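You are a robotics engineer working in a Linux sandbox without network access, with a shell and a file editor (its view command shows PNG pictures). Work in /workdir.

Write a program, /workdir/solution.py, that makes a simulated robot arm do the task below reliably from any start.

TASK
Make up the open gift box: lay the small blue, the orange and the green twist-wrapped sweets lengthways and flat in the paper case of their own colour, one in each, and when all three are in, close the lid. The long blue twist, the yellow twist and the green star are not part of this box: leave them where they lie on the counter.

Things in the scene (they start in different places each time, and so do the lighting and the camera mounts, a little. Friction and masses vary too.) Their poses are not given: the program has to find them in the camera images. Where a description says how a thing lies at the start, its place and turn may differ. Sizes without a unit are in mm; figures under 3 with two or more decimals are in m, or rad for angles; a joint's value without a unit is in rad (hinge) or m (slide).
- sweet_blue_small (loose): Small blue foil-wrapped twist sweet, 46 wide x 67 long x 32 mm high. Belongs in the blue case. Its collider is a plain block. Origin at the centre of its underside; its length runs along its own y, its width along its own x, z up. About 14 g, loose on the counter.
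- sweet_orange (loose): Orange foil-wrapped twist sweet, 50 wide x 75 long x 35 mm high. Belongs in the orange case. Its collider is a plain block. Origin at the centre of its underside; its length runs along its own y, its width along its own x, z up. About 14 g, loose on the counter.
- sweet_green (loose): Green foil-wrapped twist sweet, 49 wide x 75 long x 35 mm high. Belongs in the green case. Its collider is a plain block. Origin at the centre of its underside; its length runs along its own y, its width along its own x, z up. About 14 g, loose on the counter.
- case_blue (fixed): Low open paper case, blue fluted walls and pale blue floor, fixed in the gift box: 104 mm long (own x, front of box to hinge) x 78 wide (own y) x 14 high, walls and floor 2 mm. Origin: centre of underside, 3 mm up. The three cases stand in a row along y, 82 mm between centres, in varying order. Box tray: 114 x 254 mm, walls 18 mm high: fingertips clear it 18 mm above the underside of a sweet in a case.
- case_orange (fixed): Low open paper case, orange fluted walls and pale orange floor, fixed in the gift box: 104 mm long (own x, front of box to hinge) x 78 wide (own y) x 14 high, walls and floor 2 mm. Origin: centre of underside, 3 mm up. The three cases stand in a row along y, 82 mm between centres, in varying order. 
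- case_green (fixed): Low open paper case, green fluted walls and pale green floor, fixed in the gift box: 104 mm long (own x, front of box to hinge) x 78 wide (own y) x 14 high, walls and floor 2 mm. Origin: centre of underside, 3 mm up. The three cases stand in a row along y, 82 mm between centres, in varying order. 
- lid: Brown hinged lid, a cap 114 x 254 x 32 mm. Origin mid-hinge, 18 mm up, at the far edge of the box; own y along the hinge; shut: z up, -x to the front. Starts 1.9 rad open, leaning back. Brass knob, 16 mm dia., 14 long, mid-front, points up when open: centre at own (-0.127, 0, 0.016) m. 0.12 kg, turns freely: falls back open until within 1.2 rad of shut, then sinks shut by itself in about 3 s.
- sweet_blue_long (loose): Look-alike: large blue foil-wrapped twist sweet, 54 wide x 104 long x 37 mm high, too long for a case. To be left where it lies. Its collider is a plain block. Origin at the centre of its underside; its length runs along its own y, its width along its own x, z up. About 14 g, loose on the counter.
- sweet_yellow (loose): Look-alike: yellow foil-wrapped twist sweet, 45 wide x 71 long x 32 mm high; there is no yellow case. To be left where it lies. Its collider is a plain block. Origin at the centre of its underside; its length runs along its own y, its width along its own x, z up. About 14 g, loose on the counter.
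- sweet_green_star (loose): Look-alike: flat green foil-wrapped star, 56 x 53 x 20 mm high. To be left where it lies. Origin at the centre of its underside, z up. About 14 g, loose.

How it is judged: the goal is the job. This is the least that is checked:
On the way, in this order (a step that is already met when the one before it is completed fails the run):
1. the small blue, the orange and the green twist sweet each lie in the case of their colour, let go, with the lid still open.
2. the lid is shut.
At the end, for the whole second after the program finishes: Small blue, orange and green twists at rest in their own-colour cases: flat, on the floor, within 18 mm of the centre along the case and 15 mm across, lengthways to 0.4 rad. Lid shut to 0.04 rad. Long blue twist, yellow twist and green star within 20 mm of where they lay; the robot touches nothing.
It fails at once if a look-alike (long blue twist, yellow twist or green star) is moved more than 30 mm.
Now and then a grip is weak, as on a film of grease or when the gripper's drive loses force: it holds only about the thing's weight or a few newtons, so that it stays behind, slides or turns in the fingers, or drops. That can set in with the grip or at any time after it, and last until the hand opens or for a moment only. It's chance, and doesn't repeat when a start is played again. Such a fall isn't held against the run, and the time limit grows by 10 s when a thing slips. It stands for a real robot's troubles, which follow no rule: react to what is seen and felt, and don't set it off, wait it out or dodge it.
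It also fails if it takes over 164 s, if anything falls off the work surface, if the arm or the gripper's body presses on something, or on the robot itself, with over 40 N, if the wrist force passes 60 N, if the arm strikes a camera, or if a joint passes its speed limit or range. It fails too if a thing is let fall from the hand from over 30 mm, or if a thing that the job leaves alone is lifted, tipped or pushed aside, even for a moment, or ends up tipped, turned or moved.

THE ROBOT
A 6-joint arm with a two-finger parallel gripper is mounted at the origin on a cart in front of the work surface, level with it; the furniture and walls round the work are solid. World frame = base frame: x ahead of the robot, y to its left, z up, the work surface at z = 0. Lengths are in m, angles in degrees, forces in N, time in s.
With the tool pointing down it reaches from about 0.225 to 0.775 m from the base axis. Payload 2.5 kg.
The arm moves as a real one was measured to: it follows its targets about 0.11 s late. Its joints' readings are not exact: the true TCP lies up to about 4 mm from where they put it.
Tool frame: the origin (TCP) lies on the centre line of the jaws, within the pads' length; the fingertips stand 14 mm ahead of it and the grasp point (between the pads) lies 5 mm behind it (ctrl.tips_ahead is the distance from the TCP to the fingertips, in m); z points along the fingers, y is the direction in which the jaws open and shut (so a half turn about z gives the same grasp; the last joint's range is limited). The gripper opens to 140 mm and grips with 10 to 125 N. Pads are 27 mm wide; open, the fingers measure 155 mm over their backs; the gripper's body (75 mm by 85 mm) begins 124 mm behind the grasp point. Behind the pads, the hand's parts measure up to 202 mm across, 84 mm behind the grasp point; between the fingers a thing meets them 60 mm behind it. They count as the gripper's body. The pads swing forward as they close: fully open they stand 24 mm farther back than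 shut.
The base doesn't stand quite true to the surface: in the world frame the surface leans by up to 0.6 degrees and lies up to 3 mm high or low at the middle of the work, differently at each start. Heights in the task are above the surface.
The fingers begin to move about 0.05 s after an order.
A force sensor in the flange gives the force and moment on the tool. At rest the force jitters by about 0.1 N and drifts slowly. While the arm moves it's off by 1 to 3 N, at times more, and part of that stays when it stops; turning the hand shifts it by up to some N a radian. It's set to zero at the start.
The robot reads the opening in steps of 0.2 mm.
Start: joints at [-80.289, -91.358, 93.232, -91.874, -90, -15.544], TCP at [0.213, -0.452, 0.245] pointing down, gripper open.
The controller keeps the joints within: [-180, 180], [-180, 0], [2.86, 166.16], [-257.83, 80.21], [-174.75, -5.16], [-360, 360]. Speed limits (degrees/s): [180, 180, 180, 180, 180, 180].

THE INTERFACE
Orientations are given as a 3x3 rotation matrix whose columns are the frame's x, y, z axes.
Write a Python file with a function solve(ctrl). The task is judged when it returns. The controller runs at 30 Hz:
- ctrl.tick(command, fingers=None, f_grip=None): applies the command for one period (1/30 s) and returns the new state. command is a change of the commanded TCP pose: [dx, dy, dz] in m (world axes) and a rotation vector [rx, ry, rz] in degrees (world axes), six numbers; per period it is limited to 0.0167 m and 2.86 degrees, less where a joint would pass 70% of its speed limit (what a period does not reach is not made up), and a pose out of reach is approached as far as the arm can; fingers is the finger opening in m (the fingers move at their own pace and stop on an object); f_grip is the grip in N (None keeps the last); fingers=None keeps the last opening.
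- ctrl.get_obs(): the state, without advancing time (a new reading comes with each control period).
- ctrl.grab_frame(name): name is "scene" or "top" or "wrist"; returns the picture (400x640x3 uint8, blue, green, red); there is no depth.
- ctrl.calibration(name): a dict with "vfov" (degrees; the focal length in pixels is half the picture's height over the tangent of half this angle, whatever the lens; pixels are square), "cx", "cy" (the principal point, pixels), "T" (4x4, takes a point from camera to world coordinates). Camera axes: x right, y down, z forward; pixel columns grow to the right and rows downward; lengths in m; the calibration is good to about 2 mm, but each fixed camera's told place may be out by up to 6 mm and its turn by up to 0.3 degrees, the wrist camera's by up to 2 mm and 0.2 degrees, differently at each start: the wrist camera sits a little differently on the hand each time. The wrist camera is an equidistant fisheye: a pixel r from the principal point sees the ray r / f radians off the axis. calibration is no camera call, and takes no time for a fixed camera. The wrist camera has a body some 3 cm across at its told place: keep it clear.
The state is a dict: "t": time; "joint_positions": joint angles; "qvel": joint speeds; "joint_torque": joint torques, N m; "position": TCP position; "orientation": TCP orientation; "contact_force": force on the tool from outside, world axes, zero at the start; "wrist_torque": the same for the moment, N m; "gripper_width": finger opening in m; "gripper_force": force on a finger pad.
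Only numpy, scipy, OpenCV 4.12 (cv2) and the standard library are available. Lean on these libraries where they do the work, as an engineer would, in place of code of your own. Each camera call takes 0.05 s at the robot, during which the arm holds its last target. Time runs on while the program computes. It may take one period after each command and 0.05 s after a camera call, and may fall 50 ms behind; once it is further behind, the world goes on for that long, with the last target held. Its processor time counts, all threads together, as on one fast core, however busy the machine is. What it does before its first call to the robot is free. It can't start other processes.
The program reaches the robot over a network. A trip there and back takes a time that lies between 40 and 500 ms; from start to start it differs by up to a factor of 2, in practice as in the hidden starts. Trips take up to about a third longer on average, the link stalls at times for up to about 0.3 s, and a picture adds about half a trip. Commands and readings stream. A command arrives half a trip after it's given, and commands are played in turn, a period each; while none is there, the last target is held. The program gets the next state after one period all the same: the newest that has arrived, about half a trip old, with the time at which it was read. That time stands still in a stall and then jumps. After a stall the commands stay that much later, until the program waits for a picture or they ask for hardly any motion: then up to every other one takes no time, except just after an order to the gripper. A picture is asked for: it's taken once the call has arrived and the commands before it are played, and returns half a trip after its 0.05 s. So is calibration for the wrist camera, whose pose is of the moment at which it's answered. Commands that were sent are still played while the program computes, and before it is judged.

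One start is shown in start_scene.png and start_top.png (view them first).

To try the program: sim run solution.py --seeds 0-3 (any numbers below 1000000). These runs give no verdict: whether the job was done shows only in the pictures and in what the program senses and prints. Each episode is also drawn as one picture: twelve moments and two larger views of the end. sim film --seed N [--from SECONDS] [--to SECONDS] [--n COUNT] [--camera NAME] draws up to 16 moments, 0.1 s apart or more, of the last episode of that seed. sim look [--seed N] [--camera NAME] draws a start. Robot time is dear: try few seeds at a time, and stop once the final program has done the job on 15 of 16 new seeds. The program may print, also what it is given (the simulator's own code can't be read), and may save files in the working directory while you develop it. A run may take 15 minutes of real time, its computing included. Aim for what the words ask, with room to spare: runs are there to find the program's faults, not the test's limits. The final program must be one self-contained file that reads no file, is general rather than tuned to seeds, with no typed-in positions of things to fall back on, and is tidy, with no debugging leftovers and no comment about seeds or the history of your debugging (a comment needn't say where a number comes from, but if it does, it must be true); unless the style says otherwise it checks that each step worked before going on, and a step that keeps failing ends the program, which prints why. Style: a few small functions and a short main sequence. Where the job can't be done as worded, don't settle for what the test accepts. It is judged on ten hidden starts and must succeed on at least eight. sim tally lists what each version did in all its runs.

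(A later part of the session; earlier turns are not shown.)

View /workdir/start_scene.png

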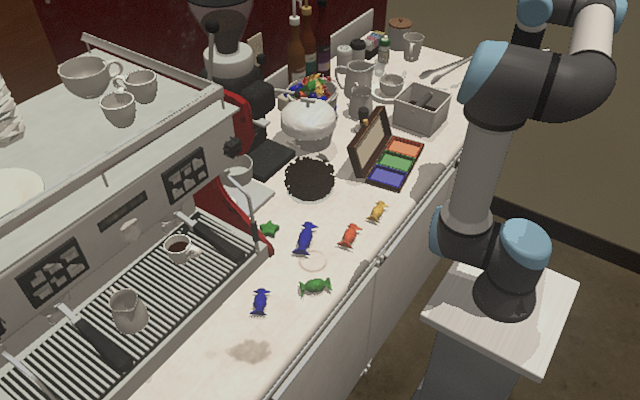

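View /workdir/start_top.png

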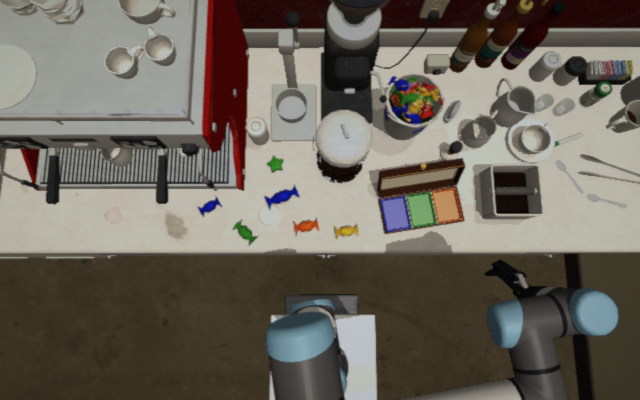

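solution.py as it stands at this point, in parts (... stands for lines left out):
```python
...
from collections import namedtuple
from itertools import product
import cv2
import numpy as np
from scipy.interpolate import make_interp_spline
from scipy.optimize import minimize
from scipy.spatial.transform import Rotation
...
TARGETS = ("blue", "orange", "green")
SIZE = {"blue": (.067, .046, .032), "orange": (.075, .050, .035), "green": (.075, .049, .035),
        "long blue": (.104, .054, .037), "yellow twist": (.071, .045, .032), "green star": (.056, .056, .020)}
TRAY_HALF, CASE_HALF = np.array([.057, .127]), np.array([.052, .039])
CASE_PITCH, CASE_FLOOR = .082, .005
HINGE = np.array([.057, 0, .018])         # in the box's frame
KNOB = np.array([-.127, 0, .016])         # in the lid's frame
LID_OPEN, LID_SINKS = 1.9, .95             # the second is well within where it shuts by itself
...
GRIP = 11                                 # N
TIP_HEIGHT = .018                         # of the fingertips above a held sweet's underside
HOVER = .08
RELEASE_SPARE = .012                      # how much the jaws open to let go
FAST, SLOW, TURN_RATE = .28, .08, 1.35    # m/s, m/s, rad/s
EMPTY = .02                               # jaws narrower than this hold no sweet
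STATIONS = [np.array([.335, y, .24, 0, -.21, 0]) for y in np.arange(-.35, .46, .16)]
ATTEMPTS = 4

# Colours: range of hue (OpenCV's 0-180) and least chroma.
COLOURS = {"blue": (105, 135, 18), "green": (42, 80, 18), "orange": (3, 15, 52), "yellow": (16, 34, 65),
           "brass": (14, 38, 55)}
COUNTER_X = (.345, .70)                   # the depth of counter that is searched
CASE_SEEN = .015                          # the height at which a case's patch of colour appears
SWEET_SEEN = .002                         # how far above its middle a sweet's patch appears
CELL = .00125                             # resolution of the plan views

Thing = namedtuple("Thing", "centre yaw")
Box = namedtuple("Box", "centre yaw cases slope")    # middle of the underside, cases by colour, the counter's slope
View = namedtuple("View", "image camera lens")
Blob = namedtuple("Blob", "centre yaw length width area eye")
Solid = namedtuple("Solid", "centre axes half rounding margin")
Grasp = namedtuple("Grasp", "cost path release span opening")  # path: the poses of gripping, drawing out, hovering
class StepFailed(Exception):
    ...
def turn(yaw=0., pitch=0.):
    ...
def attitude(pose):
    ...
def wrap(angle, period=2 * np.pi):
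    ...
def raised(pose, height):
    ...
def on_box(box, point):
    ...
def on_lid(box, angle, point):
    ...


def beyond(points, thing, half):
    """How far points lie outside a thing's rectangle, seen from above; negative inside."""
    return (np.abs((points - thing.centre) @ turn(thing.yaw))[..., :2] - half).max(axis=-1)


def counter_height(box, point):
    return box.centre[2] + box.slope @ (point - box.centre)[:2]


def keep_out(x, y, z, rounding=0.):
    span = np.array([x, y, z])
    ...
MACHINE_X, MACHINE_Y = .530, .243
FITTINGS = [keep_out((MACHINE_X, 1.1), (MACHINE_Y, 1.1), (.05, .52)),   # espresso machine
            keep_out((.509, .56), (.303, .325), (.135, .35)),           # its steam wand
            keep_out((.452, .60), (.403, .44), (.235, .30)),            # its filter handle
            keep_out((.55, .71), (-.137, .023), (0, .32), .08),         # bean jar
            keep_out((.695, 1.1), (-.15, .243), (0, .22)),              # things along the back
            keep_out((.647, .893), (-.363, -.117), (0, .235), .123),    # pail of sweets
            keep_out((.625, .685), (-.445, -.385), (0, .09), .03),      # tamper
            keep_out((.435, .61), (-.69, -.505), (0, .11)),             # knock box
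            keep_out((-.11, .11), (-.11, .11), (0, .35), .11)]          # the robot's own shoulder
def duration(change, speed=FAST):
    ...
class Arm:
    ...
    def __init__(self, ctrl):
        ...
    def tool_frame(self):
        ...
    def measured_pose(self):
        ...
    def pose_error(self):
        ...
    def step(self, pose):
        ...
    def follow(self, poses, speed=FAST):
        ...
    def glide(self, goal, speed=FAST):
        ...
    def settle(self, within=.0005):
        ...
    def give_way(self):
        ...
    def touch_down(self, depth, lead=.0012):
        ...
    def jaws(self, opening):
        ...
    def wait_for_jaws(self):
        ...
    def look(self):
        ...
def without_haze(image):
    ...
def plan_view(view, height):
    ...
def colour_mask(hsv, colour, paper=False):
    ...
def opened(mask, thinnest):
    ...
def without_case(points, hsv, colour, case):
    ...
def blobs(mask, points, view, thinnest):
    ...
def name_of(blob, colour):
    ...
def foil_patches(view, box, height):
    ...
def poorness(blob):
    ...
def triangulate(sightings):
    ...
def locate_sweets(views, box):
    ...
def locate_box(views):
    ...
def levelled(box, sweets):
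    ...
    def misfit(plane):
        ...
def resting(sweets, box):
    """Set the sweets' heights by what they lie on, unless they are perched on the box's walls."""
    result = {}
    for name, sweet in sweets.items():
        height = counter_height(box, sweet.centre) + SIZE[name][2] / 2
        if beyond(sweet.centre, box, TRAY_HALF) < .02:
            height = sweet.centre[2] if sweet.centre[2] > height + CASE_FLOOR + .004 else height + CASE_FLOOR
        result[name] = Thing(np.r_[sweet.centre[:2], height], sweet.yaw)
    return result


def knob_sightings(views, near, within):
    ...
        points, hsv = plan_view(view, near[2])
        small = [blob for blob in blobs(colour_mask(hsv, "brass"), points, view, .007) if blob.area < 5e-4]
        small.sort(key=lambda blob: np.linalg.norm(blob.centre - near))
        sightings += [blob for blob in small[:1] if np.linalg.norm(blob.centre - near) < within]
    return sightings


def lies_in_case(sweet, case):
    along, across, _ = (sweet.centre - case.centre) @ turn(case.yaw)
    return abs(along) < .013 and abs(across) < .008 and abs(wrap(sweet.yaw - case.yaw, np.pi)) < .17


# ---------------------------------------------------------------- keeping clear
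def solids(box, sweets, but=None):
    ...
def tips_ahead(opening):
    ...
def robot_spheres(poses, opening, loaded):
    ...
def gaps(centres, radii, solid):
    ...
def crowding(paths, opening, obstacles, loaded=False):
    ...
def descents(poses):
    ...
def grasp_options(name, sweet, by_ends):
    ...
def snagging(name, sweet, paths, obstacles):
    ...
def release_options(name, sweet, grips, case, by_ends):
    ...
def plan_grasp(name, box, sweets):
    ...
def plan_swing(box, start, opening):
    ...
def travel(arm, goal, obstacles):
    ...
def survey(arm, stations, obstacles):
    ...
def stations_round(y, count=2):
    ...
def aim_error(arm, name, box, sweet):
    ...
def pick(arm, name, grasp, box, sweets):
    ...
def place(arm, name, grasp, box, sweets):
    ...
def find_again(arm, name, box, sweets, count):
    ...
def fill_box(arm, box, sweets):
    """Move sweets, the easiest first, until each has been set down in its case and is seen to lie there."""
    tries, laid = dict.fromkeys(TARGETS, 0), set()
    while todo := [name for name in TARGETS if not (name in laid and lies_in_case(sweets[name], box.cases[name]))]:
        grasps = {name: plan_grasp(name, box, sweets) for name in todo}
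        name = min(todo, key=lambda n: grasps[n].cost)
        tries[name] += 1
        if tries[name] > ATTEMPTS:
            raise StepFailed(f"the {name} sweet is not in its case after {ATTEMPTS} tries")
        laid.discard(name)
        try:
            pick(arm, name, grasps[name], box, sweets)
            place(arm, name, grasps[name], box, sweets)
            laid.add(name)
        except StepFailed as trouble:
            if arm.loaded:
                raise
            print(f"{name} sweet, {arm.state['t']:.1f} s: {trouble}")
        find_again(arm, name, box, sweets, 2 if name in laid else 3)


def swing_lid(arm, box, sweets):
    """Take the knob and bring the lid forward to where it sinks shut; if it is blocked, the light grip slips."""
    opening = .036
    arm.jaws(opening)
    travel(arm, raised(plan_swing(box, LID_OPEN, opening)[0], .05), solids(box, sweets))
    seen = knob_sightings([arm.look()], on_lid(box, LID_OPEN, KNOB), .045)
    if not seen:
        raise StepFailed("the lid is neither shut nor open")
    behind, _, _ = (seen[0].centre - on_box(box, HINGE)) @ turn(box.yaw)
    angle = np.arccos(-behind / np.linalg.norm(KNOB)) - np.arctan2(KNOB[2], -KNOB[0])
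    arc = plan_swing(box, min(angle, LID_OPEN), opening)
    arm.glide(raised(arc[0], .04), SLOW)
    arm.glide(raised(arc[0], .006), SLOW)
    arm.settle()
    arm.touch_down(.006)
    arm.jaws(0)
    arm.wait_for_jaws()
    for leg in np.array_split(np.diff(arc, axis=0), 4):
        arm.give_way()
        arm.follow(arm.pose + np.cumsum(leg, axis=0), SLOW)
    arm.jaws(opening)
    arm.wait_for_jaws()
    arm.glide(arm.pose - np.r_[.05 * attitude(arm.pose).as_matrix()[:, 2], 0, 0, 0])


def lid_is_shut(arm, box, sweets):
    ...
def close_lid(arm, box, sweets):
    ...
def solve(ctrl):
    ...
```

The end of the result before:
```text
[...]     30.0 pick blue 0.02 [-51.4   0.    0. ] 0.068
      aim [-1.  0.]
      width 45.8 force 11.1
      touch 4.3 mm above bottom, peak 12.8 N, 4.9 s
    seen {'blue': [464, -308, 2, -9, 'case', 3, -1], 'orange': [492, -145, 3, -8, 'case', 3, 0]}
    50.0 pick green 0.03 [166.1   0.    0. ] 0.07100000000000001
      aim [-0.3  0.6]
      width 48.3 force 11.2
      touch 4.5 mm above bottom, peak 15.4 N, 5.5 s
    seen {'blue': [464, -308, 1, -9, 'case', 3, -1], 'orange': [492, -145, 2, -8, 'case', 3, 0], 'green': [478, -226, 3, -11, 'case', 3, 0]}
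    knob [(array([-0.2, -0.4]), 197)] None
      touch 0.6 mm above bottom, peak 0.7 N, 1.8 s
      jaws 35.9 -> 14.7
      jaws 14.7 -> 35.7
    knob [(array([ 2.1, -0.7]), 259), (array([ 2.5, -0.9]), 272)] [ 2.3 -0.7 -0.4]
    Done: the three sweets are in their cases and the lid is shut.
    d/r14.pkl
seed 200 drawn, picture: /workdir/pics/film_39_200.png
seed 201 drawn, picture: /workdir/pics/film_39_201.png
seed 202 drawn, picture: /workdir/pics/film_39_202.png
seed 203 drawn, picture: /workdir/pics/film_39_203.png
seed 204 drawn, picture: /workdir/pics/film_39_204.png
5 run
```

```bash
cd /workdir; python3 - <<'E'
s=open('solution.py').read()
def rep(a,b):
    global s
    assert s.count(a)==1,(a,s.count(a)); s=s.replace(a,b)
rep('"brass": (14, 38, 55)','"brass": (14, 38, 30)')
rep('''    seen = knob_sightings([arm.look()], on_lid(box, LID_OPEN, KNOB), .045)
    if not seen:
        raise StepFailed("the lid is neither shut nor open")
    behind, _, _ = (seen[0].centre - on_box(box, HINGE)) @ turn(box.yaw)
    angle = np.arccos(-behind / np.linalg.norm(KNOB)) - np.arctan2(KNOB[2], -KNOB[0])
    arc = plan_swing(box, min(angle, LID_OPEN), opening)
''','''    arc = plan_swing(box, lid_angle(arm.look(), box), opening)
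''')
rep("def lies_in_case",'''def lid_angle(view, box):
    """How far the open lid leans back: fully, unless its knob is seen further forward."""
    seen = knob_sightings([view], on_lid(box, LID_OPEN, KNOB), .045)
    if not seen:
        return LID_OPEN
    behind, _, _ = (seen[0].centre - on_box(box, HINGE)) @ turn(box.yaw)
    return min(np.arccos(-behind / np.linalg.norm(KNOB)) - np.arctan2(KNOB[2], -KNOB[0]), LID_OPEN)


def lies_in_case''')
open('solution.py','w').write(s)
import pickle,numpy as np,solution as S,vr
for k in (4,6,7,8,9,10,11,12,13,14):
    R,box=vr.load(k);V=[S.View(*v) for t,v in R['views']];n=S.on_lid(box,0,S.KNOB)
    t=S.triangulate(S.knob_sightings(V[-2:],n,.014))
    print(k,round(S.lid_angle(V[-1 if k==9 else -3],box),3),[round(b.area*1e6) for b in S.knob_sightings([V[-1 if k==9 else -3]],S.on_lid(box,1.9,S.KNOB),.045)],t and ((t.centre-n)*1e3).round(1), 'open:',len(S.knob_sightings(V[:2]+V[-5:-3],n,.014)))
E
sh mkdev.sh; cat dev.py > fault.py; cat >> fault.py <<'E'
N=[0];_pl=place
def drop(a):
    a.ctrl.tick(np.zeros(6),a.opening+.012)
    for i in range(10): a.ctrl.tick(np.zeros(6))
    a.ctrl.tick(np.zeros(6),0.)
def place(a,n,g,b,s):
    N[0]+=1
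    if N[0]==1:   # set down askew across a wall
        print('FAULT askew');g=g._replace(release=g.release+np.r_[turn(b.yaw)@[-.005,.028*np.sign(b.centre[1]-b.cases[n].centre[1]+1e-4),.012],.4,0,0])
    if N[0]==3:   # lost on the way down into the case
        print('FAULT descent');travel(a,raised(g.release,HOVER),solids(b,s,but=n));a.glide(raised(a.pose,.024-HOVER),SLOW);a.settle()
        a.ctrl.tick(np.zeros(6),a.opening+.012);[a.ctrl.tick(np.zeros(6)) for i in range(8)];a.ctrl.tick(np.zeros(6),0.);a.touch_down(.03)
    _pl(a,n,g,b,s)
E
cat dev.py > fault2.py; cat >> fault2.py <<'E'
N=[0];_st=Arm.step
def step(a,p):
    if a.loaded and N[0]<2 and p[1]<(-.03,-.2)[N[0]] and not getattr(a,'k',0): a.k=1;N[0]+=1;print('FAULT carry',p[:3]*1e3);a.ctrl.tick(np.zeros(6),a.opening+.012)
    if getattr(a,'k',0):
        a.k+=1
        if a.k==8: a.ctrl.tick(np.zeros(6),0.)
        if not a.loaded: a.k=0
    _st(a,p)
Arm.step=step
E
sim run fault.py --seeds 202; sim run fault2.py --seeds 204
```

```text
4 1.892 [223] [ 2.2 -0.3 -1.9] open: 0
6 1.9 [222] [ 2.1  0.2 -1.2] open: 0
7 1.889 [230] [ 2.4 -0.   0.5] open: 0
8 1.896 [233] [ 1.8 -0.4  2.6] open: 0
9 1.895 [186] None open: 0
10 1.897 [227] [ 2.3 -0.1 -1.7] open: 0
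11 1.88 [231] [ 1.9 -0.5 -2.4] open: 0
12 1.89 [233] [ 2.4  0.4 -2. ] open: 0
13 1.88 [241] [ 1.6 -1.1  1.6] open: 0
14 1.895 [227] [ 2.5 -0.7 -0.8] open: 0
seed 202: ran (121.97 s, 2.32 s of it while the program computed)
  peaks (forces smoothed over 0.04 s; joint_speed as a share of its limit): {'wrist_N': 18.05, 'joint_speed': 0.51}
  printed:
    seen {'blue': [471, -9, -8, 11], 'orange': [483, 101, -7, 28], 'green': [432, 246, -6, -21], 'long blue': [403, 369, 3, 86], 'yellow twist': [565, 200, -5, 87], 'green star': [621, 90, -7, 5]}
    box [ 451.2 -251.7   -4.8] -> -5.4 slope [-1.4 -0.4] yaw 6
    9.0 pick orange 0.01 [27.8  0.   0. ] 0.07200000000000001
      aim [-1.5 -0.9]
      width 49.7 force 10.9
    FAULT askew
      touch 4.1 mm above bottom, peak 14.2 N, 5.7 s
    seen {'blue': [471, -11, -3, 13], 'orange': [454, -313, 5, 26, 'case', -4, 21]}
    31.1 pick orange 0.01 [26.1  0.   0. ] 0.07200000000000001
      aim [-2.3 -0.7]
      width 53.7 force 11.0
      touch 8.7 mm above bottom, peak 4.0 N, 4.5 s
    seen {'blue': [471, -11, -3, 13], 'orange': [465, -331, -1, 8, 'case', 5, 2]}
    48.6 pick green 0.01 [-21.1   0.    0. ] 0.07100000000000001
      aim [-1.1  0.1]
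      width 49.1 force 11.1
    FAULT descent
    green sweet, 60.3 s: the sweet slipped out of the fingers
    seen {'blue': [472, -9, -8, 10], 'orange': [464, -331, -1, 8, 'case', 4, 2], 'green': [440, -174, -3, 9, 'case', -3, -4], 'yellow twist': [566, 200, -3, 86], 'green star': [616, 88, 3, 29]}
    65.3 pick blue 0.03 [-168.9    0.     0. ] 0.068
      aim [-0.1  1.5]
      width 46.2 force 11.5
      touch 4.6 mm above bottom, peak 15.5 N, 4.9 s
    seen {'blue': [452, -253, -3, 8, 'case', 1, -1], 'orange': [464, -331, -2, 7, 'case', 4, 2], 'green': [441, -174, -3, 9, 'case', -2, -4]}
    87.1 pick green 0.03 [9.5 0.  0. ] 0.07100000000000001
      aim [-3.6  0.3]
      width 48.3 force 11.1
      touch 5.3 mm above bottom, peak 18.3 N, 5.2 s
    seen {'blue': [452, -253, -3, 8, 'case', 0, -1], 'orange': [464, -332, -5, 6, 'case', 4, 1], 'green': [447, -171, -3, 7, 'case', 4, -1]}
    knob [(array([-0.4,  0.3]), 223)] None
      touch 0.5 mm above bottom, peak 0.8 N, 1.8 s
      jaws 35.9 -> 14.7
      jaws 14.7 -> 35.7
    knob [(array([2.1, 0.1]), 283), (array([ 2.7, -0.5]), 281)] [ 2.4 -0.1 -1.6]
    Done: the three sweets are in their cases and the lid is shut.
    d/r15.pkl
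seed 202 drawn, picture: /workdir/pics/film_40_202.png
1 run
seed 204: ran (115.74 s, 2.58 s of it while the program computed)
  peaks (forces smoothed over 0.04 s; joint_speed as a share of its limit): {'wrist_N': 16.46, 'joint_speed': 0.55}
  printed:
    seen {'blue': [506, 147, 1, -51], 'orange': [463, 40, -1, 36], 'green': [409, 270, -1, -14], 'long blue': [400, 390, 5, -90], 'yellow twist': [381, -57, 1, 75], 'green star': [631, 121, -3, -1]}
    box [ 474.9 -225.8   -1.2] -> -0.7 slope [-2.5  2.3] yaw -10
    9.1 pick orange 0.01 [36.4  0.   0. ] 0.07200000000000001
      aim [-0.6 -1.1]
      width 49.7 force 10.8
    FAULT carry [460.  -36.1 170. ]
    orange sweet, 18.5 s: the sweet slipped out of the fingers
    seen {'blue': [506, 147, 1, -52], 'orange': [478, -51, 0, 27], 'green': [410, 270, 0, -15], 'yellow twist': [380, -57, 2, 75], 'green star': [631, 121, -3, 3]}
    22.8 pick blue 0.02 [-51.4   0.    0. ] 0.068
      aim [-1.  0.]
      width 45.8 force 11.0
    FAULT carry [ 460.  -201.9  170. ]
    blue sweet, 32.0 s: the sweet slipped out of the fingers
    seen {'blue': [479, -228, 2, -25, 'case', 4, 81], 'orange': [479, -51, -1, 27], 'yellow twist': [381, -57, 1, 75], 'green star': [626, 117, 7, 30]}
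    36.2 pick blue 0.04 [-24.7   0.    0. ] 0.068
      aim [-1.4 -0.1]
      width 46.0 force 11.3
      touch 4.9 mm above bottom, peak 13.5 N, 4.9 s
    seen {'blue': [463, -307, 2, -8, 'case', 1, -1], 'orange': [479, -52, 0, 27]}
    54.3 pick green 0.03 [166.1   0.    0. ] 0.07100000000000001
      aim [-0.3  0.6]
      width 48.3 force 11.1
      touch 4.6 mm above bottom, peak 15.5 N, 5.3 s
    seen {'blue': [463, -308, 2, -9, 'case', 2, -1], 'orange': [479, -52, 0, 27], 'green': [478, -226, 3, -11, 'case', 3, 0]}
    77.0 pick orange 0.54 [-153.4    0.     0. ] 0.07200000000000001
      aim [-1.6  1.4]
      width 49.7 force 10.8
      touch 5.3 mm above bottom, peak 14.1 N, 5.5 s
    seen {'blue': [463, -308, -1, -9, 'case', 2, -1], 'orange': [492, -145, 3, -7, 'case', 4, 0], 'green': [479, -227, 1, -10, 'case', 4, 0]}
    knob [(array([-0.1, -0.3]), 231)] None
      touch 0.6 mm above bottom, peak 0.7 N, 1.9 s
      jaws 35.9 -> 14.7
      jaws 14.7 -> 35.7
    knob [(array([ 2.4, -0.7]), 292), (array([ 2.6, -0.9]), 291)] [ 2.5 -0.7 -0.8]
    Done: the three sweets are in their cases and the lid is shut.
    d/r16.pkl
seed 204 drawn, picture: /workdir/pics/film_41_204.png
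1 run
```

```bash
cd /workdir; python3 - <<'E'
s=open('solution.py').read()
def rep(a,b):
    global s
    assert s.count(a)==1,(a,s.count(a)); s=s.replace(a,b)
rep('''    """Move sweets, the easiest first, until each has been set down in its case and is seen to lie there."""''','''    """Move sweets until each has been set down in its case and is seen to lie there.

    One that has strayed into the box goes first, otherwise the easiest to grip."""''')
rep("key=lambda n: grasps[n].cost)","key=lambda n: grasps[n].cost - 10 * over_box(sweets[n], box))")
rep("if beyond(sweet.centre, box, TRAY_HALF) < .02:","if over_box(sweet, box):")
rep("def counter_height",'''def over_box(sweet, box):
    return beyond(sweet.centre, box, TRAY_HALF) < .02


def counter_height''')
open('solution.py','w').write(s)
E
cat solution.py; awk 'length>120' solution.py; python3 -m pyflakes solution.py
```

```text
"""Lay the three twist sweets in the cases of their colour, then close the gift box.

Everything is located with the wrist camera.  A hand pose is the vector
(x, y, z, heading, pitch, roll) in m and rad; with no pitch or roll the hand points down.
"""
from collections import namedtuple
from itertools import product

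import cv2
import numpy as np
from scipy.interpolate import make_interp_spline
from scipy.optimize import minimize
from scipy.spatial.transform import Rotation

# The job.  Sweets are named by colour; sizes are length, width, height.
TARGETS = ("blue", "orange", "green")
SIZE = {"blue": (.067, .046, .032), "orange": (.075, .050, .035), "green": (.075, .049, .035),
        "long blue": (.104, .054, .037), "yellow twist": (.071, .045, .032), "green star": (.056, .056, .020)}
TRAY_HALF, CASE_HALF = np.array([.057, .127]), np.array([.052, .039])
CASE_PITCH, CASE_FLOOR = .082, .005
HINGE = np.array([.057, 0, .018])         # in the box's frame
KNOB = np.array([-.127, 0, .016])         # in the lid's frame
LID_OPEN, LID_SINKS = 1.9, .95             # the second is well within where it shuts by itself

# The hand and its motion.
GRIP = 11                                 # N
TIP_HEIGHT = .018                         # of the fingertips above a held sweet's underside
HOVER = .08
RELEASE_SPARE = .012                      # how much the jaws open to let go
FAST, SLOW, TURN_RATE = .28, .08, 1.35    # m/s, m/s, rad/s
EMPTY = .02                               # jaws narrower than this hold no sweet
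STATIONS = [np.array([.335, y, .24, 0, -.21, 0]) for y in np.arange(-.35, .46, .16)]
ATTEMPTS = 4

# Colours: range of hue (OpenCV's 0-180) and least chroma.
COLOURS = {"blue": (105, 135, 18), "green": (42, 80, 18), "orange": (3, 15, 52), "yellow": (16, 34, 65),
           "brass": (14, 38, 30)}
COUNTER_X = (.345, .70)                   # the depth of counter that is searched
CASE_SEEN = .015                          # the height at which a case's patch of colour appears
SWEET_SEEN = .002                         # how far above its middle a sweet's patch appears
CELL = .00125                             # resolution of the plan views

Thing = namedtuple("Thing", "centre yaw")
Box = namedtuple("Box", "centre yaw cases slope")    # middle of the underside, cases by colour, the counter's slope
View = namedtuple("View", "image camera lens")
Blob = namedtuple("Blob", "centre yaw length width area eye")
Solid = namedtuple("Solid", "centre axes half rounding margin")
Grasp = namedtuple("Grasp", "cost path release span opening")  # path: the poses of gripping, drawing out, hovering


class StepFailed(Exception):
    pass


def turn(yaw=0., pitch=0.):
    return Rotation.from_euler("ZY", [yaw, pitch]).as_matrix()


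def attitude(pose):
    return Rotation.from_euler("ZYX", pose[..., 3:] + [0, 0, np.pi])


def wrap(angle, period=2 * np.pi):
    return (angle + period / 2) % period - period / 2


def raised(pose, height):
    return pose + [0, 0, height, 0, 0, 0]


def on_box(box, point):
    return box.centre + turn(box.yaw) @ point


def on_lid(box, angle, point):
    return on_box(box, HINGE + turn(pitch=angle) @ point)


def beyond(points, thing, half):
    """How far points lie outside a thing's rectangle, seen from above; negative inside."""
    return (np.abs((points - thing.centre) @ turn(thing.yaw))[..., :2] - half).max(axis=-1)


def over_box(sweet, box):
    return beyond(sweet.centre, box, TRAY_HALF) < .02


def counter_height(box, point):
    return box.centre[2] + box.slope @ (point - box.centre)[:2]


def keep_out(x, y, z, rounding=0.):
    span = np.array([x, y, z])
    return Solid(span.mean(axis=1), np.eye(3), np.ptp(span, axis=1) / 2, rounding, .025)


# Volumes to stay out of: the fixed fittings, measured from pictures and (the pail's reach) by touch.
MACHINE_X, MACHINE_Y = .530, .243
FITTINGS = [keep_out((MACHINE_X, 1.1), (MACHINE_Y, 1.1), (.05, .52)),   # espresso machine
            keep_out((.509, .56), (.303, .325), (.135, .35)),           # its steam wand
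            keep_out((.452, .60), (.403, .44), (.235, .30)),            # its filter handle
            keep_out((.55, .71), (-.137, .023), (0, .32), .08),         # bean jar
            keep_out((.695, 1.1), (-.15, .243), (0, .22)),              # things along the back
            keep_out((.647, .893), (-.363, -.117), (0, .235), .123),    # pail of sweets
            keep_out((.625, .685), (-.445, -.385), (0, .09), .03),      # tamper
            keep_out((.435, .61), (-.69, -.505), (0, .11)),             # knock box
            keep_out((-.11, .11), (-.11, .11), (0, .35), .11)]          # the robot's own shoulder


# ---------------------------------------------------------------- the arm

def duration(change, speed=FAST):
    return np.hypot(np.linalg.norm(change[:3]) / speed, np.linalg.norm(change[3:]) / TURN_RATE)


class Arm:
    """Streams smooth moves and keeps track of the commanded pose."""

    def __init__(self, ctrl):
        self.ctrl, self.state = ctrl, ctrl.get_obs()
        self.pose = self.measured_pose()
        self.opening = self.state["gripper_width"]
        self.loaded = False
        self.lens = ctrl.calibration("wrist")
        self.mount = np.linalg.inv(self.tool_frame()) @ self.lens["T"]

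    def tool_frame(self):
        return np.block([[self.state["orientation"], self.state["position"][:, None]], [0, 0, 0, 1]])

    def measured_pose(self):
        heading, pitch, roll = Rotation.from_matrix(self.state["orientation"]).as_euler("ZYX")
        return np.r_[self.state["position"], heading, pitch, wrap(roll - np.pi)]

    def pose_error(self):
        return wrap(self.measured_pose() - self.pose)

    def step(self, pose):
        spin = (attitude(pose) * attitude(self.pose).inv()).as_rotvec(degrees=True)
        self.state = self.ctrl.tick(np.r_[(pose - self.pose)[:3], spin])
        self.pose = pose
        if self.loaded and self.state["gripper_width"] < EMPTY:
            self.loaded = False
            raise StepFailed("the sweet slipped out of the fingers")

    def follow(self, poses, speed=FAST):
        """Move through evenly spaced poses, easing in and out."""
        poses = np.array([self.pose, *poses])
        line = make_interp_spline(np.linspace(0, 1, len(poses)), poses, k=1)
        seconds = sum(duration(leg, speed) for leg in np.diff(poses, axis=0))
        rate = np.convolve(np.ones(int(30 * seconds) + 1), np.hanning(11))
        for pose in line(np.cumsum(rate) / rate.sum()):
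            self.step(pose)

    def glide(self, goal, speed=FAST):
        self.follow([goal], speed)

    def settle(self, within=.0005):
        """Wait until the readings show the arm at rest at the commanded pose."""
        for _ in range(90):
            self.step(self.pose)
            near = np.all(np.abs(self.pose_error()) < within * np.array([1, 1, 1, 8, 8, 8]))
            if near and np.abs(self.state["qvel"]).max() < 1:
                return
        self.pose = self.pose + self.pose_error()
        raise StepFailed("the arm did not reach its pose")

    def give_way(self):
        """Ease the load on a held fixture by going to where it has pulled the arm."""
        self.settle(within=.005)
        self.glide(self.pose + self.pose_error())

    def touch_down(self, depth, lead=.0012):
        """Creep down by `depth` or until something is felt.

        Contacts are stiff and readings come late, so the command is never more than `lead` ahead of them."""
        bottom, felt = self.pose[2] - depth, []
        for _ in range(600):
            room = self.pose[2] - max(bottom, self.state["position"][2] - lead)
            self.step(raised(self.pose, -np.clip(room, 0, lead / 4)))
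            felt.append(self.state["contact_force"][2])
            if min(felt[-2:]) > np.median(felt) + 3 or self.state["position"][2] < bottom + .0003:
                break
        self.glide(raised(self.pose, self.state["position"][2] + .0003 - self.pose[2]))

    def jaws(self, opening):
        self.opening, self.loaded = opening, False
        self.state = self.ctrl.tick(np.zeros(6), opening, GRIP)

    def wait_for_jaws(self):
        """Wait until the fingers have moved and stopped again; return their opening."""
        first = last = self.state
        for _ in range(90):
            self.step(self.pose)
            width = self.state["gripper_width"]
            if abs(width - last["gripper_width"]) > .0005:
                last = self.state
            if abs(width - self.opening) < .001 or (last is not first and self.state["t"] > last["t"] + .2):
                break
        return width

    def look(self):
        for _ in range(7):
            self.step(self.pose)
        image = self.ctrl.grab_frame("wrist")
        self.state = self.ctrl.get_obs()
        return View(image, self.tool_frame() @ self.mount, self.lens)


# ---------------------------------------------------------------- seeing

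def without_haze(image):
    """Take off the veil of a smeared lens, gauged by the darkest colour channel nearby."""
    darkest = cv2.erode(cv2.blur(image, (3, 3)).min(axis=2), np.ones((71, 71), np.uint8))
    veil = cv2.blur(np.clip(darkest, 12, 80) - 12, (31, 31)).astype(np.float32)[..., None]
    return cv2.convertScaleAbs(np.maximum(image - veil, 0) * 255 / (255 - veil))


def plan_view(view, height):
    """Resample the fisheye picture on a level plane; return its cells' places and their HSV colours."""
    eye = view.camera[:3, 3]
    x, y = np.meshgrid(np.arange(*COUNTER_X, CELL), eye[1] + np.arange(-.35, .35, CELL), indexing="ij")
    points = np.dstack([x, y, np.full_like(x, height)])
    rays = ((points - eye) @ view.camera[:3, :3]).astype(np.float32)
    off_axis = np.hypot(rays[..., 0], rays[..., 1]) + 1e-9
    focal = view.image.shape[0] / 2 / np.tan(np.radians(view.lens["vfov"]) / 2)
    scale = focal * np.arctan2(off_axis, rays[..., 2]) / off_axis
    pixels = rays[..., :2] * scale[..., None] + [view.lens["cx"], view.lens["cy"]]
    plan = cv2.remap(without_haze(view.image), pixels.astype(np.float32), None, cv2.INTER_LINEAR)
    white = np.percentile(plan[::6, ::6].reshape(-1, 3), 75, axis=0)
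    return points, cv2.cvtColor(cv2.transform(plan, np.diag(white.mean() / white)), cv2.COLOR_BGR2HSV)


def colour_mask(hsv, colour, paper=False):
    """Where a colour is.  Pale paper in bright light is allowed a higher hue than foil."""
    low, high, chroma = COLOURS[colour]
    hue, saturation, value = cv2.split(hsv)
    return (hue >= low) & (hue <= high + 7 * paper) & (saturation > 55) & (saturation / 255 * value > chroma)


def opened(mask, thinnest):
    """The mask less its parts that are thinner than this."""
    disc = cv2.getStructuringElement(cv2.MORPH_ELLIPSE, (int(thinnest / CELL) | 1,) * 2)
    return cv2.morphologyEx(mask.astype(np.uint8), cv2.MORPH_OPEN, disc) > 0


def without_case(points, hsv, colour, case):
    """The mask of a colour less its paper case, whose floor is paler than foil and whose walls are thin."""
    outside = beyond(points, case, CASE_HALF)
    mask, saturation = colour_mask(hsv, colour), hsv[..., 1]
    inside = saturation[colour_mask(hsv, colour, paper=True) & (outside < -.009)]
    split = 255
    if inside.size > 200:
        split = max(cv2.threshold(inside, 0, 255, cv2.THRESH_OTSU)[0], np.percentile(inside, 30) + 22)
    away = mask & (outside > .012)
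    return away | opened(away | (mask & (saturation > split)), .012)


def blobs(mask, points, view, thinnest):
    """The mask's patches, each as the rectangle of equal moments."""
    count, labels, stats, _ = cv2.connectedComponentsWithStats(opened(mask, thinnest).astype(np.uint8))
    found = []
    for label in range(1, count):
        area = stats[label, cv2.CC_STAT_AREA] * CELL ** 2
        if area > 8e-5:
            cells = points[labels == label]
            spread, axes = np.linalg.eigh(np.cov(cells[:, :2].T))
            width, length = np.sqrt(12 * spread)
            yaw = wrap(np.arctan2(axes[1, 1], axes[0, 1]), np.pi)
            found.append(Blob(cells.mean(axis=0), yaw, length, width, area, view.camera[:3, 3]))
    return found


def name_of(blob, colour):
    """Which sweet a patch of this colour is, if any."""
    if not (.0008 < blob.area < .005 and .018 < blob.width < .055 and blob.length < .14):
        return None
    if colour == "green" and blob.length < 1.5 * blob.width:
        return "green star"
    if colour == "blue" and blob.length > .092:
        return "long blue"
    if .045 < blob.length < .105:
        return "yellow twist" if colour == "yellow" else colour
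    return None


def foil_patches(view, box, height):
    """Each patch of foil with its colour.  A coarse pass, which parts sweets that touch, comes before a fine one."""
    points, hsv = plan_view(view, height)
    for colour in (*TARGETS, "yellow"):
        if colour in TARGETS:
            mask = without_case(points, hsv, colour, box.cases[colour])
        else:
            mask = colour_mask(hsv, colour) & (beyond(points, box, TRAY_HALF) > 0)
        for thinnest in (.012, .004):
            for blob in sorted(blobs(mask, points, view, thinnest), key=lambda b: b.area):
                yield blob, colour


def poorness(blob):
    """Ranks sightings: best from straight above, worst from where the espresso machine may hide a part."""
    behind_machine = blob.centre[0] > MACHINE_X - .04 and blob.centre[1] < MACHINE_Y < blob.eye[1]
    return abs(blob.centre[1] - blob.eye[1]) + behind_machine


def triangulate(sightings):
    """Place a thing from its two best sightings; None if there are not two that agree."""
    pair = sorted(sightings, key=poorness)[:2]
    if len(pair) < 2 or poorness(pair[1]) > 1:
        return None
    a, b = (blob.centre - blob.eye for blob in pair)
    (s, t), *_ = np.linalg.lstsq(np.c_[a, -b], pair[1].eye - pair[0].eye, rcond=None)
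    on_a, on_b = pair[0].eye + s * a, pair[1].eye + t * b
    if np.linalg.norm(on_a - on_b) > .008 or not -.01 < on_a[2] < .09:
        return None
    return Thing((on_a + on_b) / 2, pair[0].yaw)


def locate_sweets(views, box):
    """The sweets by name; one that is seen well only once is taken to lie at the usual height."""
    seen = [{name_of(blob, colour): blob for blob, colour in foil_patches(view, box, box.centre[2] + .02)
             if abs(blob.centre[1] - blob.eye[1]) < .28} for view in views]
    sweets = {}
    for name in SIZE:
        if sightings := [patches[name] for patches in seen if name in patches]:
            best = triangulate(sightings) or min(sightings, key=poorness)
            sweets[name] = Thing(best.centre - [0, 0, SWEET_SEEN], best.yaw)
    return sweets


def locate_box(views):
    """Fit the row of three cases to the large patches of their colours."""
    plans = [(view, *plan_view(view, CASE_SEEN)) for view in views]
    rims = {}
    for colour in TARGETS:
        rim = triangulate([blob for view, points, hsv in plans
                           for blob in blobs(colour_mask(hsv, colour, paper=True), points, view, .008)
< truncated lines 337-408 >
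...    for name, sweet in sweets.items() if name != but]


def tips_ahead(opening):
    """From the TCP to the fingertips, which swing back as the jaws open."""
    return np.interp(opening, [0, .05, .075, .14], [.014, .0124, .0092, -.01])


def robot_spheres(poses, opening, loaded):
    """Centres (pose, sphere, xyz) and radii of spheres that cover the hand, the camera and the wrist."""
    half, tips = opening / 2, tips_ahead(opening - .01)
    hand = [(x, side * (half + .004), tips - z, .004) for x in (-.01, 0, .01) for side in (-1, 1) for z in (.004, .02, .05)]
    hand += [(0, side * y, z, .024) for side in (-1, 1) for y, z in ((half + .01, -.08), (.045, -.11), (.042, -.14))]
    hand += [(0, 0, z, .05) for z in np.arange(-.35, -.15, .038)]
    hand += [(.086, .018, -.21, .028), (.055, .01, -.22, .025)]
    hand += [(x, 0, .012, .026) for x in (-.02, .02) if loaded]
    hand, axes = np.array(hand), attitude(poses).as_matrix()
    centres = poses[:, None, :3] + hand[:, :3] @ axes.transpose(0, 2, 1)
    wrist = poses[:, :3] - .33 * axes[:, :, 2]
    base = np.arctan2(wrist[:, 1], wrist[:, 0]) - np.arcsin(np.minimum(.133 / np.hypot(*wrist[:, :2].T), 1))
    left = np.c_[-np.sin(base), np.cos(base), 0 * base]
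    inward = np.cross(left, axes[:, :, 2])
    joint = wrist + .1 * inward / np.linalg.norm(inward, axis=1, keepdims=True)
    forearm = joint[:, None] - np.array([0, .07, .14])[:, None] * left[:, None]
    return np.concatenate([centres, forearm], axis=1), np.r_[hand[:, 3], [.055] * 3]


def gaps(centres, radii, solid):
    """The least distance from a solid for each set of spheres (set, step, sphere, xyz)."""
    local = (centres - solid.centre).astype(np.float32) @ solid.axes.astype(np.float32)
    out = np.maximum(np.abs(local) - np.float32(solid.half - [solid.rounding, solid.rounding, 0]), 0)
    level = np.maximum(np.hypot(out[..., 0], out[..., 1]) - solid.rounding, 0)
    return (np.hypot(level, out[..., 2]) - radii).min(axis=(1, 2))


def crowding(paths, opening, obstacles, loaded=False):
    """For each path (path, step, pose): 0 with all the wanted clearance, more with less, inf if it touches."""
    centres, radii = robot_spheres(paths.reshape(-1, 6), opening, loaded)
    centres = centres.reshape(len(paths), -1, len(radii), 3)
    share = np.array([gaps(centres, radii, solid) / solid.margin for solid in obstacles])
    return np.where(share > 0, np.maximum(1 - share, 0) ** 2, np.inf).sum(axis=0)


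def descents(poses):
    return np.stack([raised(np.array(poses), height) for height in np.linspace(0, HOVER, 4)], axis=1)


def grasp_options(name, sweet, by_ends):
    """Ways to grip a sweet and draw it out, as paths of three poses, each with how awkward it is."""
    length, width, height = SIZE[name]
    span, reach = (length, .01) if by_ends else (width, .02)
    flip, pitch, roll, shift, way = np.array(list(product(
        (0, np.pi), np.linspace(-.8, .8, 9), (0, -.15, .15), np.arange(-reach, reach + .001, .01), range(3)))).T
    heading = wrap(sweet.yaw + flip + by_ends * np.pi / 2)
    ahead = np.c_[np.cos(heading), np.sin(heading), np.zeros((len(way), 4))]
    grip = np.c_[np.tile(sweet.centre, (len(way), 1)), heading, pitch, roll] + shift[:, None] * ahead
    grip[:, 2] += TIP_HEIGHT - height / 2 + .01 * np.abs(np.sin(pitch))
    grip[:, :3] -= tips_ahead(span) * attitude(grip).as_matrix()[:, :, 2]
    slide, slant = np.sign(pitch) * .04 * (way == 2), np.tan(pitch) * .06 * (way == 1)
    paths = np.stack([grip, raised(grip + slide[:, None] * ahead, .005),
                      raised(grip + (slide + slant)[:, None] * ahead, HOVER)], axis=1)
    return paths, span, np.abs(grip[:, 3:]) @ [.01, .4, 2] + 1000 * shift ** 2 + .04 * way + .3 * by_ends


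def snagging(name, sweet, paths, obstacles):
    """For each path, a penalty for how near the held sweet comes to other things on its way up."""
    outline = np.array(list(product(np.linspace(-.5, .5, 5), (-.5, 0, .5), (-.5, .5)))) * SIZE[name]
    moves = (paths - paths[:, :1])[:, 2:, None, :3]
    centres = sweet.centre + outline @ turn(sweet.yaw).T + moves
    return sum(np.maximum(1 - gaps(centres, 0, solid) / .008, 0) ** 2 * 2 for solid in obstacles)


def release_options(name, sweet, grips, case, by_ends):
    """For each grip, the two hand poses that hold the sweet level on its case's floor.

    Fingers at the sweet's ends need it a little forward of the middle, to keep off the lid."""
    middle = case.centre + turn(case.yaw) @ [-.003 * by_ends, 0, SIZE[name][2] / 2]
    offset = grips[:, :3] - sweet.centre
    ahead = offset[:, 0] * np.cos(grips[:, 3]) + offset[:, 1] * np.sin(grips[:, 3])
    poses = np.zeros((2, len(grips), 6))
    for pose, flip in zip(poses, (0, np.pi)):
        heading = wrap(case.yaw + flip + by_ends * np.pi / 2)
        pose[:, :3] = middle + np.c_[ahead * np.cos(heading), ahead * np.sin(heading), offset[:, 2]]
        pose[:, 3], pose[:, 4] = heading, grips[:, 4]
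    return poses


def plan_grasp(name, box, sweets):
    """The best grip: upright and across the width where there is room, else leaning or by the ends."""
    sweet, obstacles = sweets[name], solids(box, sweets, but=name)
    best = Grasp(np.inf, *[None] * 4)
    for by_ends, (spare, penalty) in product((False, True), ((.022, 0), (.014, .25))):
        options, span, effort = grasp_options(name, sweet, by_ends)
        for batch in np.array_split(np.argsort(effort), 12):
            if effort[batch[0]] + penalty >= best.cost:
                break
            paths = options[batch]
            steps = np.concatenate([paths[:, :1], np.linspace(paths[:, 1], paths[:, 2], 6, axis=1)], axis=1)
            releases = release_options(name, sweet, paths[:, 0], box.cases[name], by_ends)
            cost = np.array([crowding(descents(poses), span + RELEASE_SPARE, obstacles) for poses in releases])
            cost += effort[batch] + penalty + .01 * np.abs(wrap(releases[..., 3] - paths[:, 0, 3]))
            cost += crowding(steps, span + spare, obstacles) + snagging(name, sweet, steps, obstacles)
            flip, index = np.unravel_index(cost.argmin(), cost.shape)
            if cost.min() < best.cost:
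                best = Grasp(cost.min(), paths[index], releases[flip, index], span, span + spare)
    return best


def plan_swing(box, start, opening):
    """The hand's arc with the knob from the lid's angle `start`, leaning more and more to the front."""
    arcs, leans = [], np.array(list(product((0, -.15), (0, -.08, .08, -.16, .16))))
    for pitch, roll in leans:
        arc = np.array([[*on_lid(box, angle, KNOB), box.yaw, pitch + .55 * (angle - LID_OPEN), roll]
                        for angle in np.linspace(start, LID_SINKS, 13)])
        arc[:, :3] -= (tips_ahead(opening) - .004) * attitude(arc).as_matrix()[:, :, 2]
        arcs.append(arc)
    arcs = np.array(arcs)
    cost = crowding(np.concatenate([descents(arcs[:, 0]), arcs], axis=1), opening, FITTINGS) + np.abs(leans) @ [1, 2]
    if np.isinf(cost.min()):
        raise StepFailed("no room for the hand at the lid")
    return arcs[cost.argmin()]


def travel(arm, goal, obstacles):
    """Move by the quickest clear route: straight, or by way of the counter's front, where there is room to turn."""
    start, routes = arm.pose, []
    for heading in goal[3] + 2 * np.pi * np.arange(-1, 2):
        if abs(heading) < 4.4:
            end = np.r_[goal[:3], heading, goal[4:]]
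            routes.append([start, start, end, end])
            for x, y, z, lean in product((.46, .41, .36), (.5, .18), (0, .17), (0, 1)):
                inner = [np.r_[min(p[0], x), min(p[1], y), max(p[2], z), p[3], lean * p[4:]] for p in (start, end)]
                routes.append([start, *inner, end])
    routes = np.array(routes)
    paths = np.concatenate([np.linspace(routes[:, leg], routes[:, leg + 1], steps, axis=1)[:, 1:]
                            for leg, steps in enumerate((6, 25, 6))], axis=1)
    seconds = np.array([sum(duration(leg) + .3 * leg.any() for leg in np.diff(route, axis=0)) for route in routes])
    near_edge = arm.loaded * np.maximum(.41 - routes[:, :, 0].min(axis=1), 0)
    cost = crowding(paths, arm.opening, obstacles, arm.loaded) + .04 * seconds + 5 * near_edge
    if np.isinf(cost.min()):
        raise StepFailed("no clear route for the hand")
    for waypoint in routes[cost.argmin(), 1:]:
        if (waypoint != arm.pose).any():
            arm.glide(waypoint)


# ---------------------------------------------------------------- the steps

def survey(arm, stations, obstacles):
    """Take a picture from each station, starting at the nearer end of the row."""
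    views = []
    if abs(stations[-1][1] - arm.pose[1]) < abs(stations[0][1] - arm.pose[1]):
        stations = stations[::-1]
    for station in stations:
        travel(arm, station, obstacles)
        views.append(arm.look())
    return views


def stations_round(y, count=2):
    return sorted(sorted(STATIONS, key=lambda station: abs(station[1] - y))[:count], key=lambda station: station[1])


def aim_error(arm, name, box, sweet):
    """Look from just above a sweet: how far it lies from where it was thought to."""
    expected = sweet.centre + [0, 0, SWEET_SEEN]
    errors = [blob.centre - expected for blob, colour in foil_patches(arm.look(), box, expected[2])
              if colour == name and blob.area > .0008]
    errors = [error for error in errors if np.linalg.norm(error) < .015]
    if not errors:
        raise StepFailed("the sweet is not where it was seen")
    # The camera looks slantwise along the pads, so in that direction it is only half believed.
    axes = turn(arm.pose[3])
    return np.r_[axes @ (errors[-1] @ axes * [.5, 1, 0]), 0, 0, 0]


def pick(arm, name, grasp, box, sweets):
    if np.isinf(grasp.cost):
        raise StepFailed("no room for the hand")
    arm.jaws(grasp.opening)
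    travel(arm, grasp.path[2], solids(box, sweets))
    grip, drawn, hover = arm.pose + (grasp.path - grasp.path[2]) + aim_error(arm, name, box, sweets[name])
    for pose in (hover, drawn, grip):
        arm.glide(pose, SLOW)
    arm.settle()
    arm.jaws(0)
    width = arm.wait_for_jaws()
    held = abs(width - grasp.span) < .007
    if not held:
        arm.jaws(max(grasp.opening, width + RELEASE_SPARE))
        arm.wait_for_jaws()
    arm.glide(drawn, SLOW)
    arm.glide(hover, 2 * SLOW)
    if not held:
        raise StepFailed(f"the jaws closed to {width * 1000:.0f} mm, not {grasp.span * 1000:.0f} mm")
    arm.opening, arm.loaded = width, True
    arm.settle()


def place(arm, name, grasp, box, sweets):
    travel(arm, raised(grasp.release, HOVER), solids(box, sweets, but=name))
    hover = arm.pose
    # Were the sweet to drop now, the shut fingers would land on its top: creep from above that height.
    above = SIZE[name][2] - TIP_HEIGHT + .004
    arm.glide(raised(hover, above - HOVER), SLOW)
    arm.settle()
    arm.touch_down(above + .005)
    arm.jaws(arm.opening + RELEASE_SPARE)
    arm.wait_for_jaws()
    arm.glide(hover, 2 * SLOW)


def find_again(arm, name, box, sweets, count):
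    """Survey round the hand, or all along the counter if need be, and note where the sweet now lies."""
    y = arm.state["position"][1]
    if arm.pose[2] < HOVER:
        arm.glide(raised(arm.pose, HOVER + .02 - arm.pose[2]), 2 * SLOW)
    for stations in (stations_round(y, count), STATIONS):
        found = resting(locate_sweets(survey(arm, stations, solids(box, sweets, but=name)), box), box)
        if name in found:
            near = {n: s for n, s in found.items() if n == name or stations[0][1] < s.centre[1] < stations[-1][1]}
            return sweets.update(near)
    raise StepFailed(f"cannot find the {name} sweet again")


def fill_box(arm, box, sweets):
    """Move sweets until each has been set down in its case and is seen to lie there.

    One that has strayed into the box goes first, otherwise the easiest to grip."""
    tries, laid = dict.fromkeys(TARGETS, 0), set()
    while todo := [name for name in TARGETS if not (name in laid and lies_in_case(sweets[name], box.cases[name]))]:
        grasps = {name: plan_grasp(name, box, sweets) for name in todo}
        name = min(todo, key=lambda n: grasps[n].cost - 10 * over_box(sweets[n], box))
        tries[name] += 1
        if tries[name] > ATTEMPTS:
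            raise StepFailed(f"the {name} sweet is not in its case after {ATTEMPTS} tries")
        laid.discard(name)
        try:
            pick(arm, name, grasps[name], box, sweets)
            place(arm, name, grasps[name], box, sweets)
            laid.add(name)
        except StepFailed as trouble:
            if arm.loaded:
                raise
            print(f"{name} sweet, {arm.state['t']:.1f} s: {trouble}")
        find_again(arm, name, box, sweets, 2 if name in laid else 3)


def swing_lid(arm, box, sweets):
    """Take the knob and bring the lid forward to where it sinks shut; if it is blocked, the light grip slips."""
    opening = .036
    arm.jaws(opening)
    travel(arm, raised(plan_swing(box, LID_OPEN, opening)[0], .05), solids(box, sweets))
    arc = plan_swing(box, lid_angle(arm.look(), box), opening)
    arm.glide(raised(arc[0], .04), SLOW)
    arm.glide(raised(arc[0], .006), SLOW)
    arm.settle()
    arm.touch_down(.006)
    arm.jaws(0)
    arm.wait_for_jaws()
    for leg in np.array_split(np.diff(arc, axis=0), 4):
        arm.give_way()
        arm.follow(arm.pose + np.cumsum(leg, axis=0), SLOW)
    arm.jaws(opening)
    arm.wait_for_jaws()
    arm.glide(arm.pose - np.r_[.05 * attitude(arm.pose).as_matrix()[:, 2], 0, 0, 0])


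def lid_is_shut(arm, box, sweets):
    shut = on_lid(box, 0, KNOB)
    knob = triangulate(knob_sightings(survey(arm, stations_round(shut[1]), solids(box, sweets)), shut, .014))
    return knob is not None and knob.centre[2] < shut[2] + .006


def close_lid(arm, box, sweets):
    for _ in range(ATTEMPTS):
        swing_lid(arm, box, sweets)
        if any(lid_is_shut(arm, box, sweets) for _ in range(2)):      # at the first look it may still be sinking
            return
        print(f"lid, {arm.state['t']:.1f} s: not shut")
    raise StepFailed(f"the lid is not shut after {ATTEMPTS} tries")


def solve(ctrl):
    arm = Arm(ctrl)
    try:
        arm.jaws(.07)
        views = survey(arm, STATIONS, FITTINGS)
        box = locate_box(views)
        sweets = locate_sweets(views, box)
        if missing := [name for name in TARGETS if name not in sweets]:
            raise StepFailed(f"cannot find these sweets: {', '.join(missing)}")
        box = levelled(box, sweets)
        sweets = resting(sweets, box)
        fill_box(arm, box, sweets)
        close_lid(arm, box, sweets)
        print("Done: the three sweets are in their cases and the lid is shut.")
    except StepFailed as trouble:
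        print(f"Stopped: {trouble}.")
    hand = [(x, side * (half + .004), tips - z, .004) for x in (-.01, 0, .01) for side in (-1, 1) for z in (.004, .02, .05)]
```

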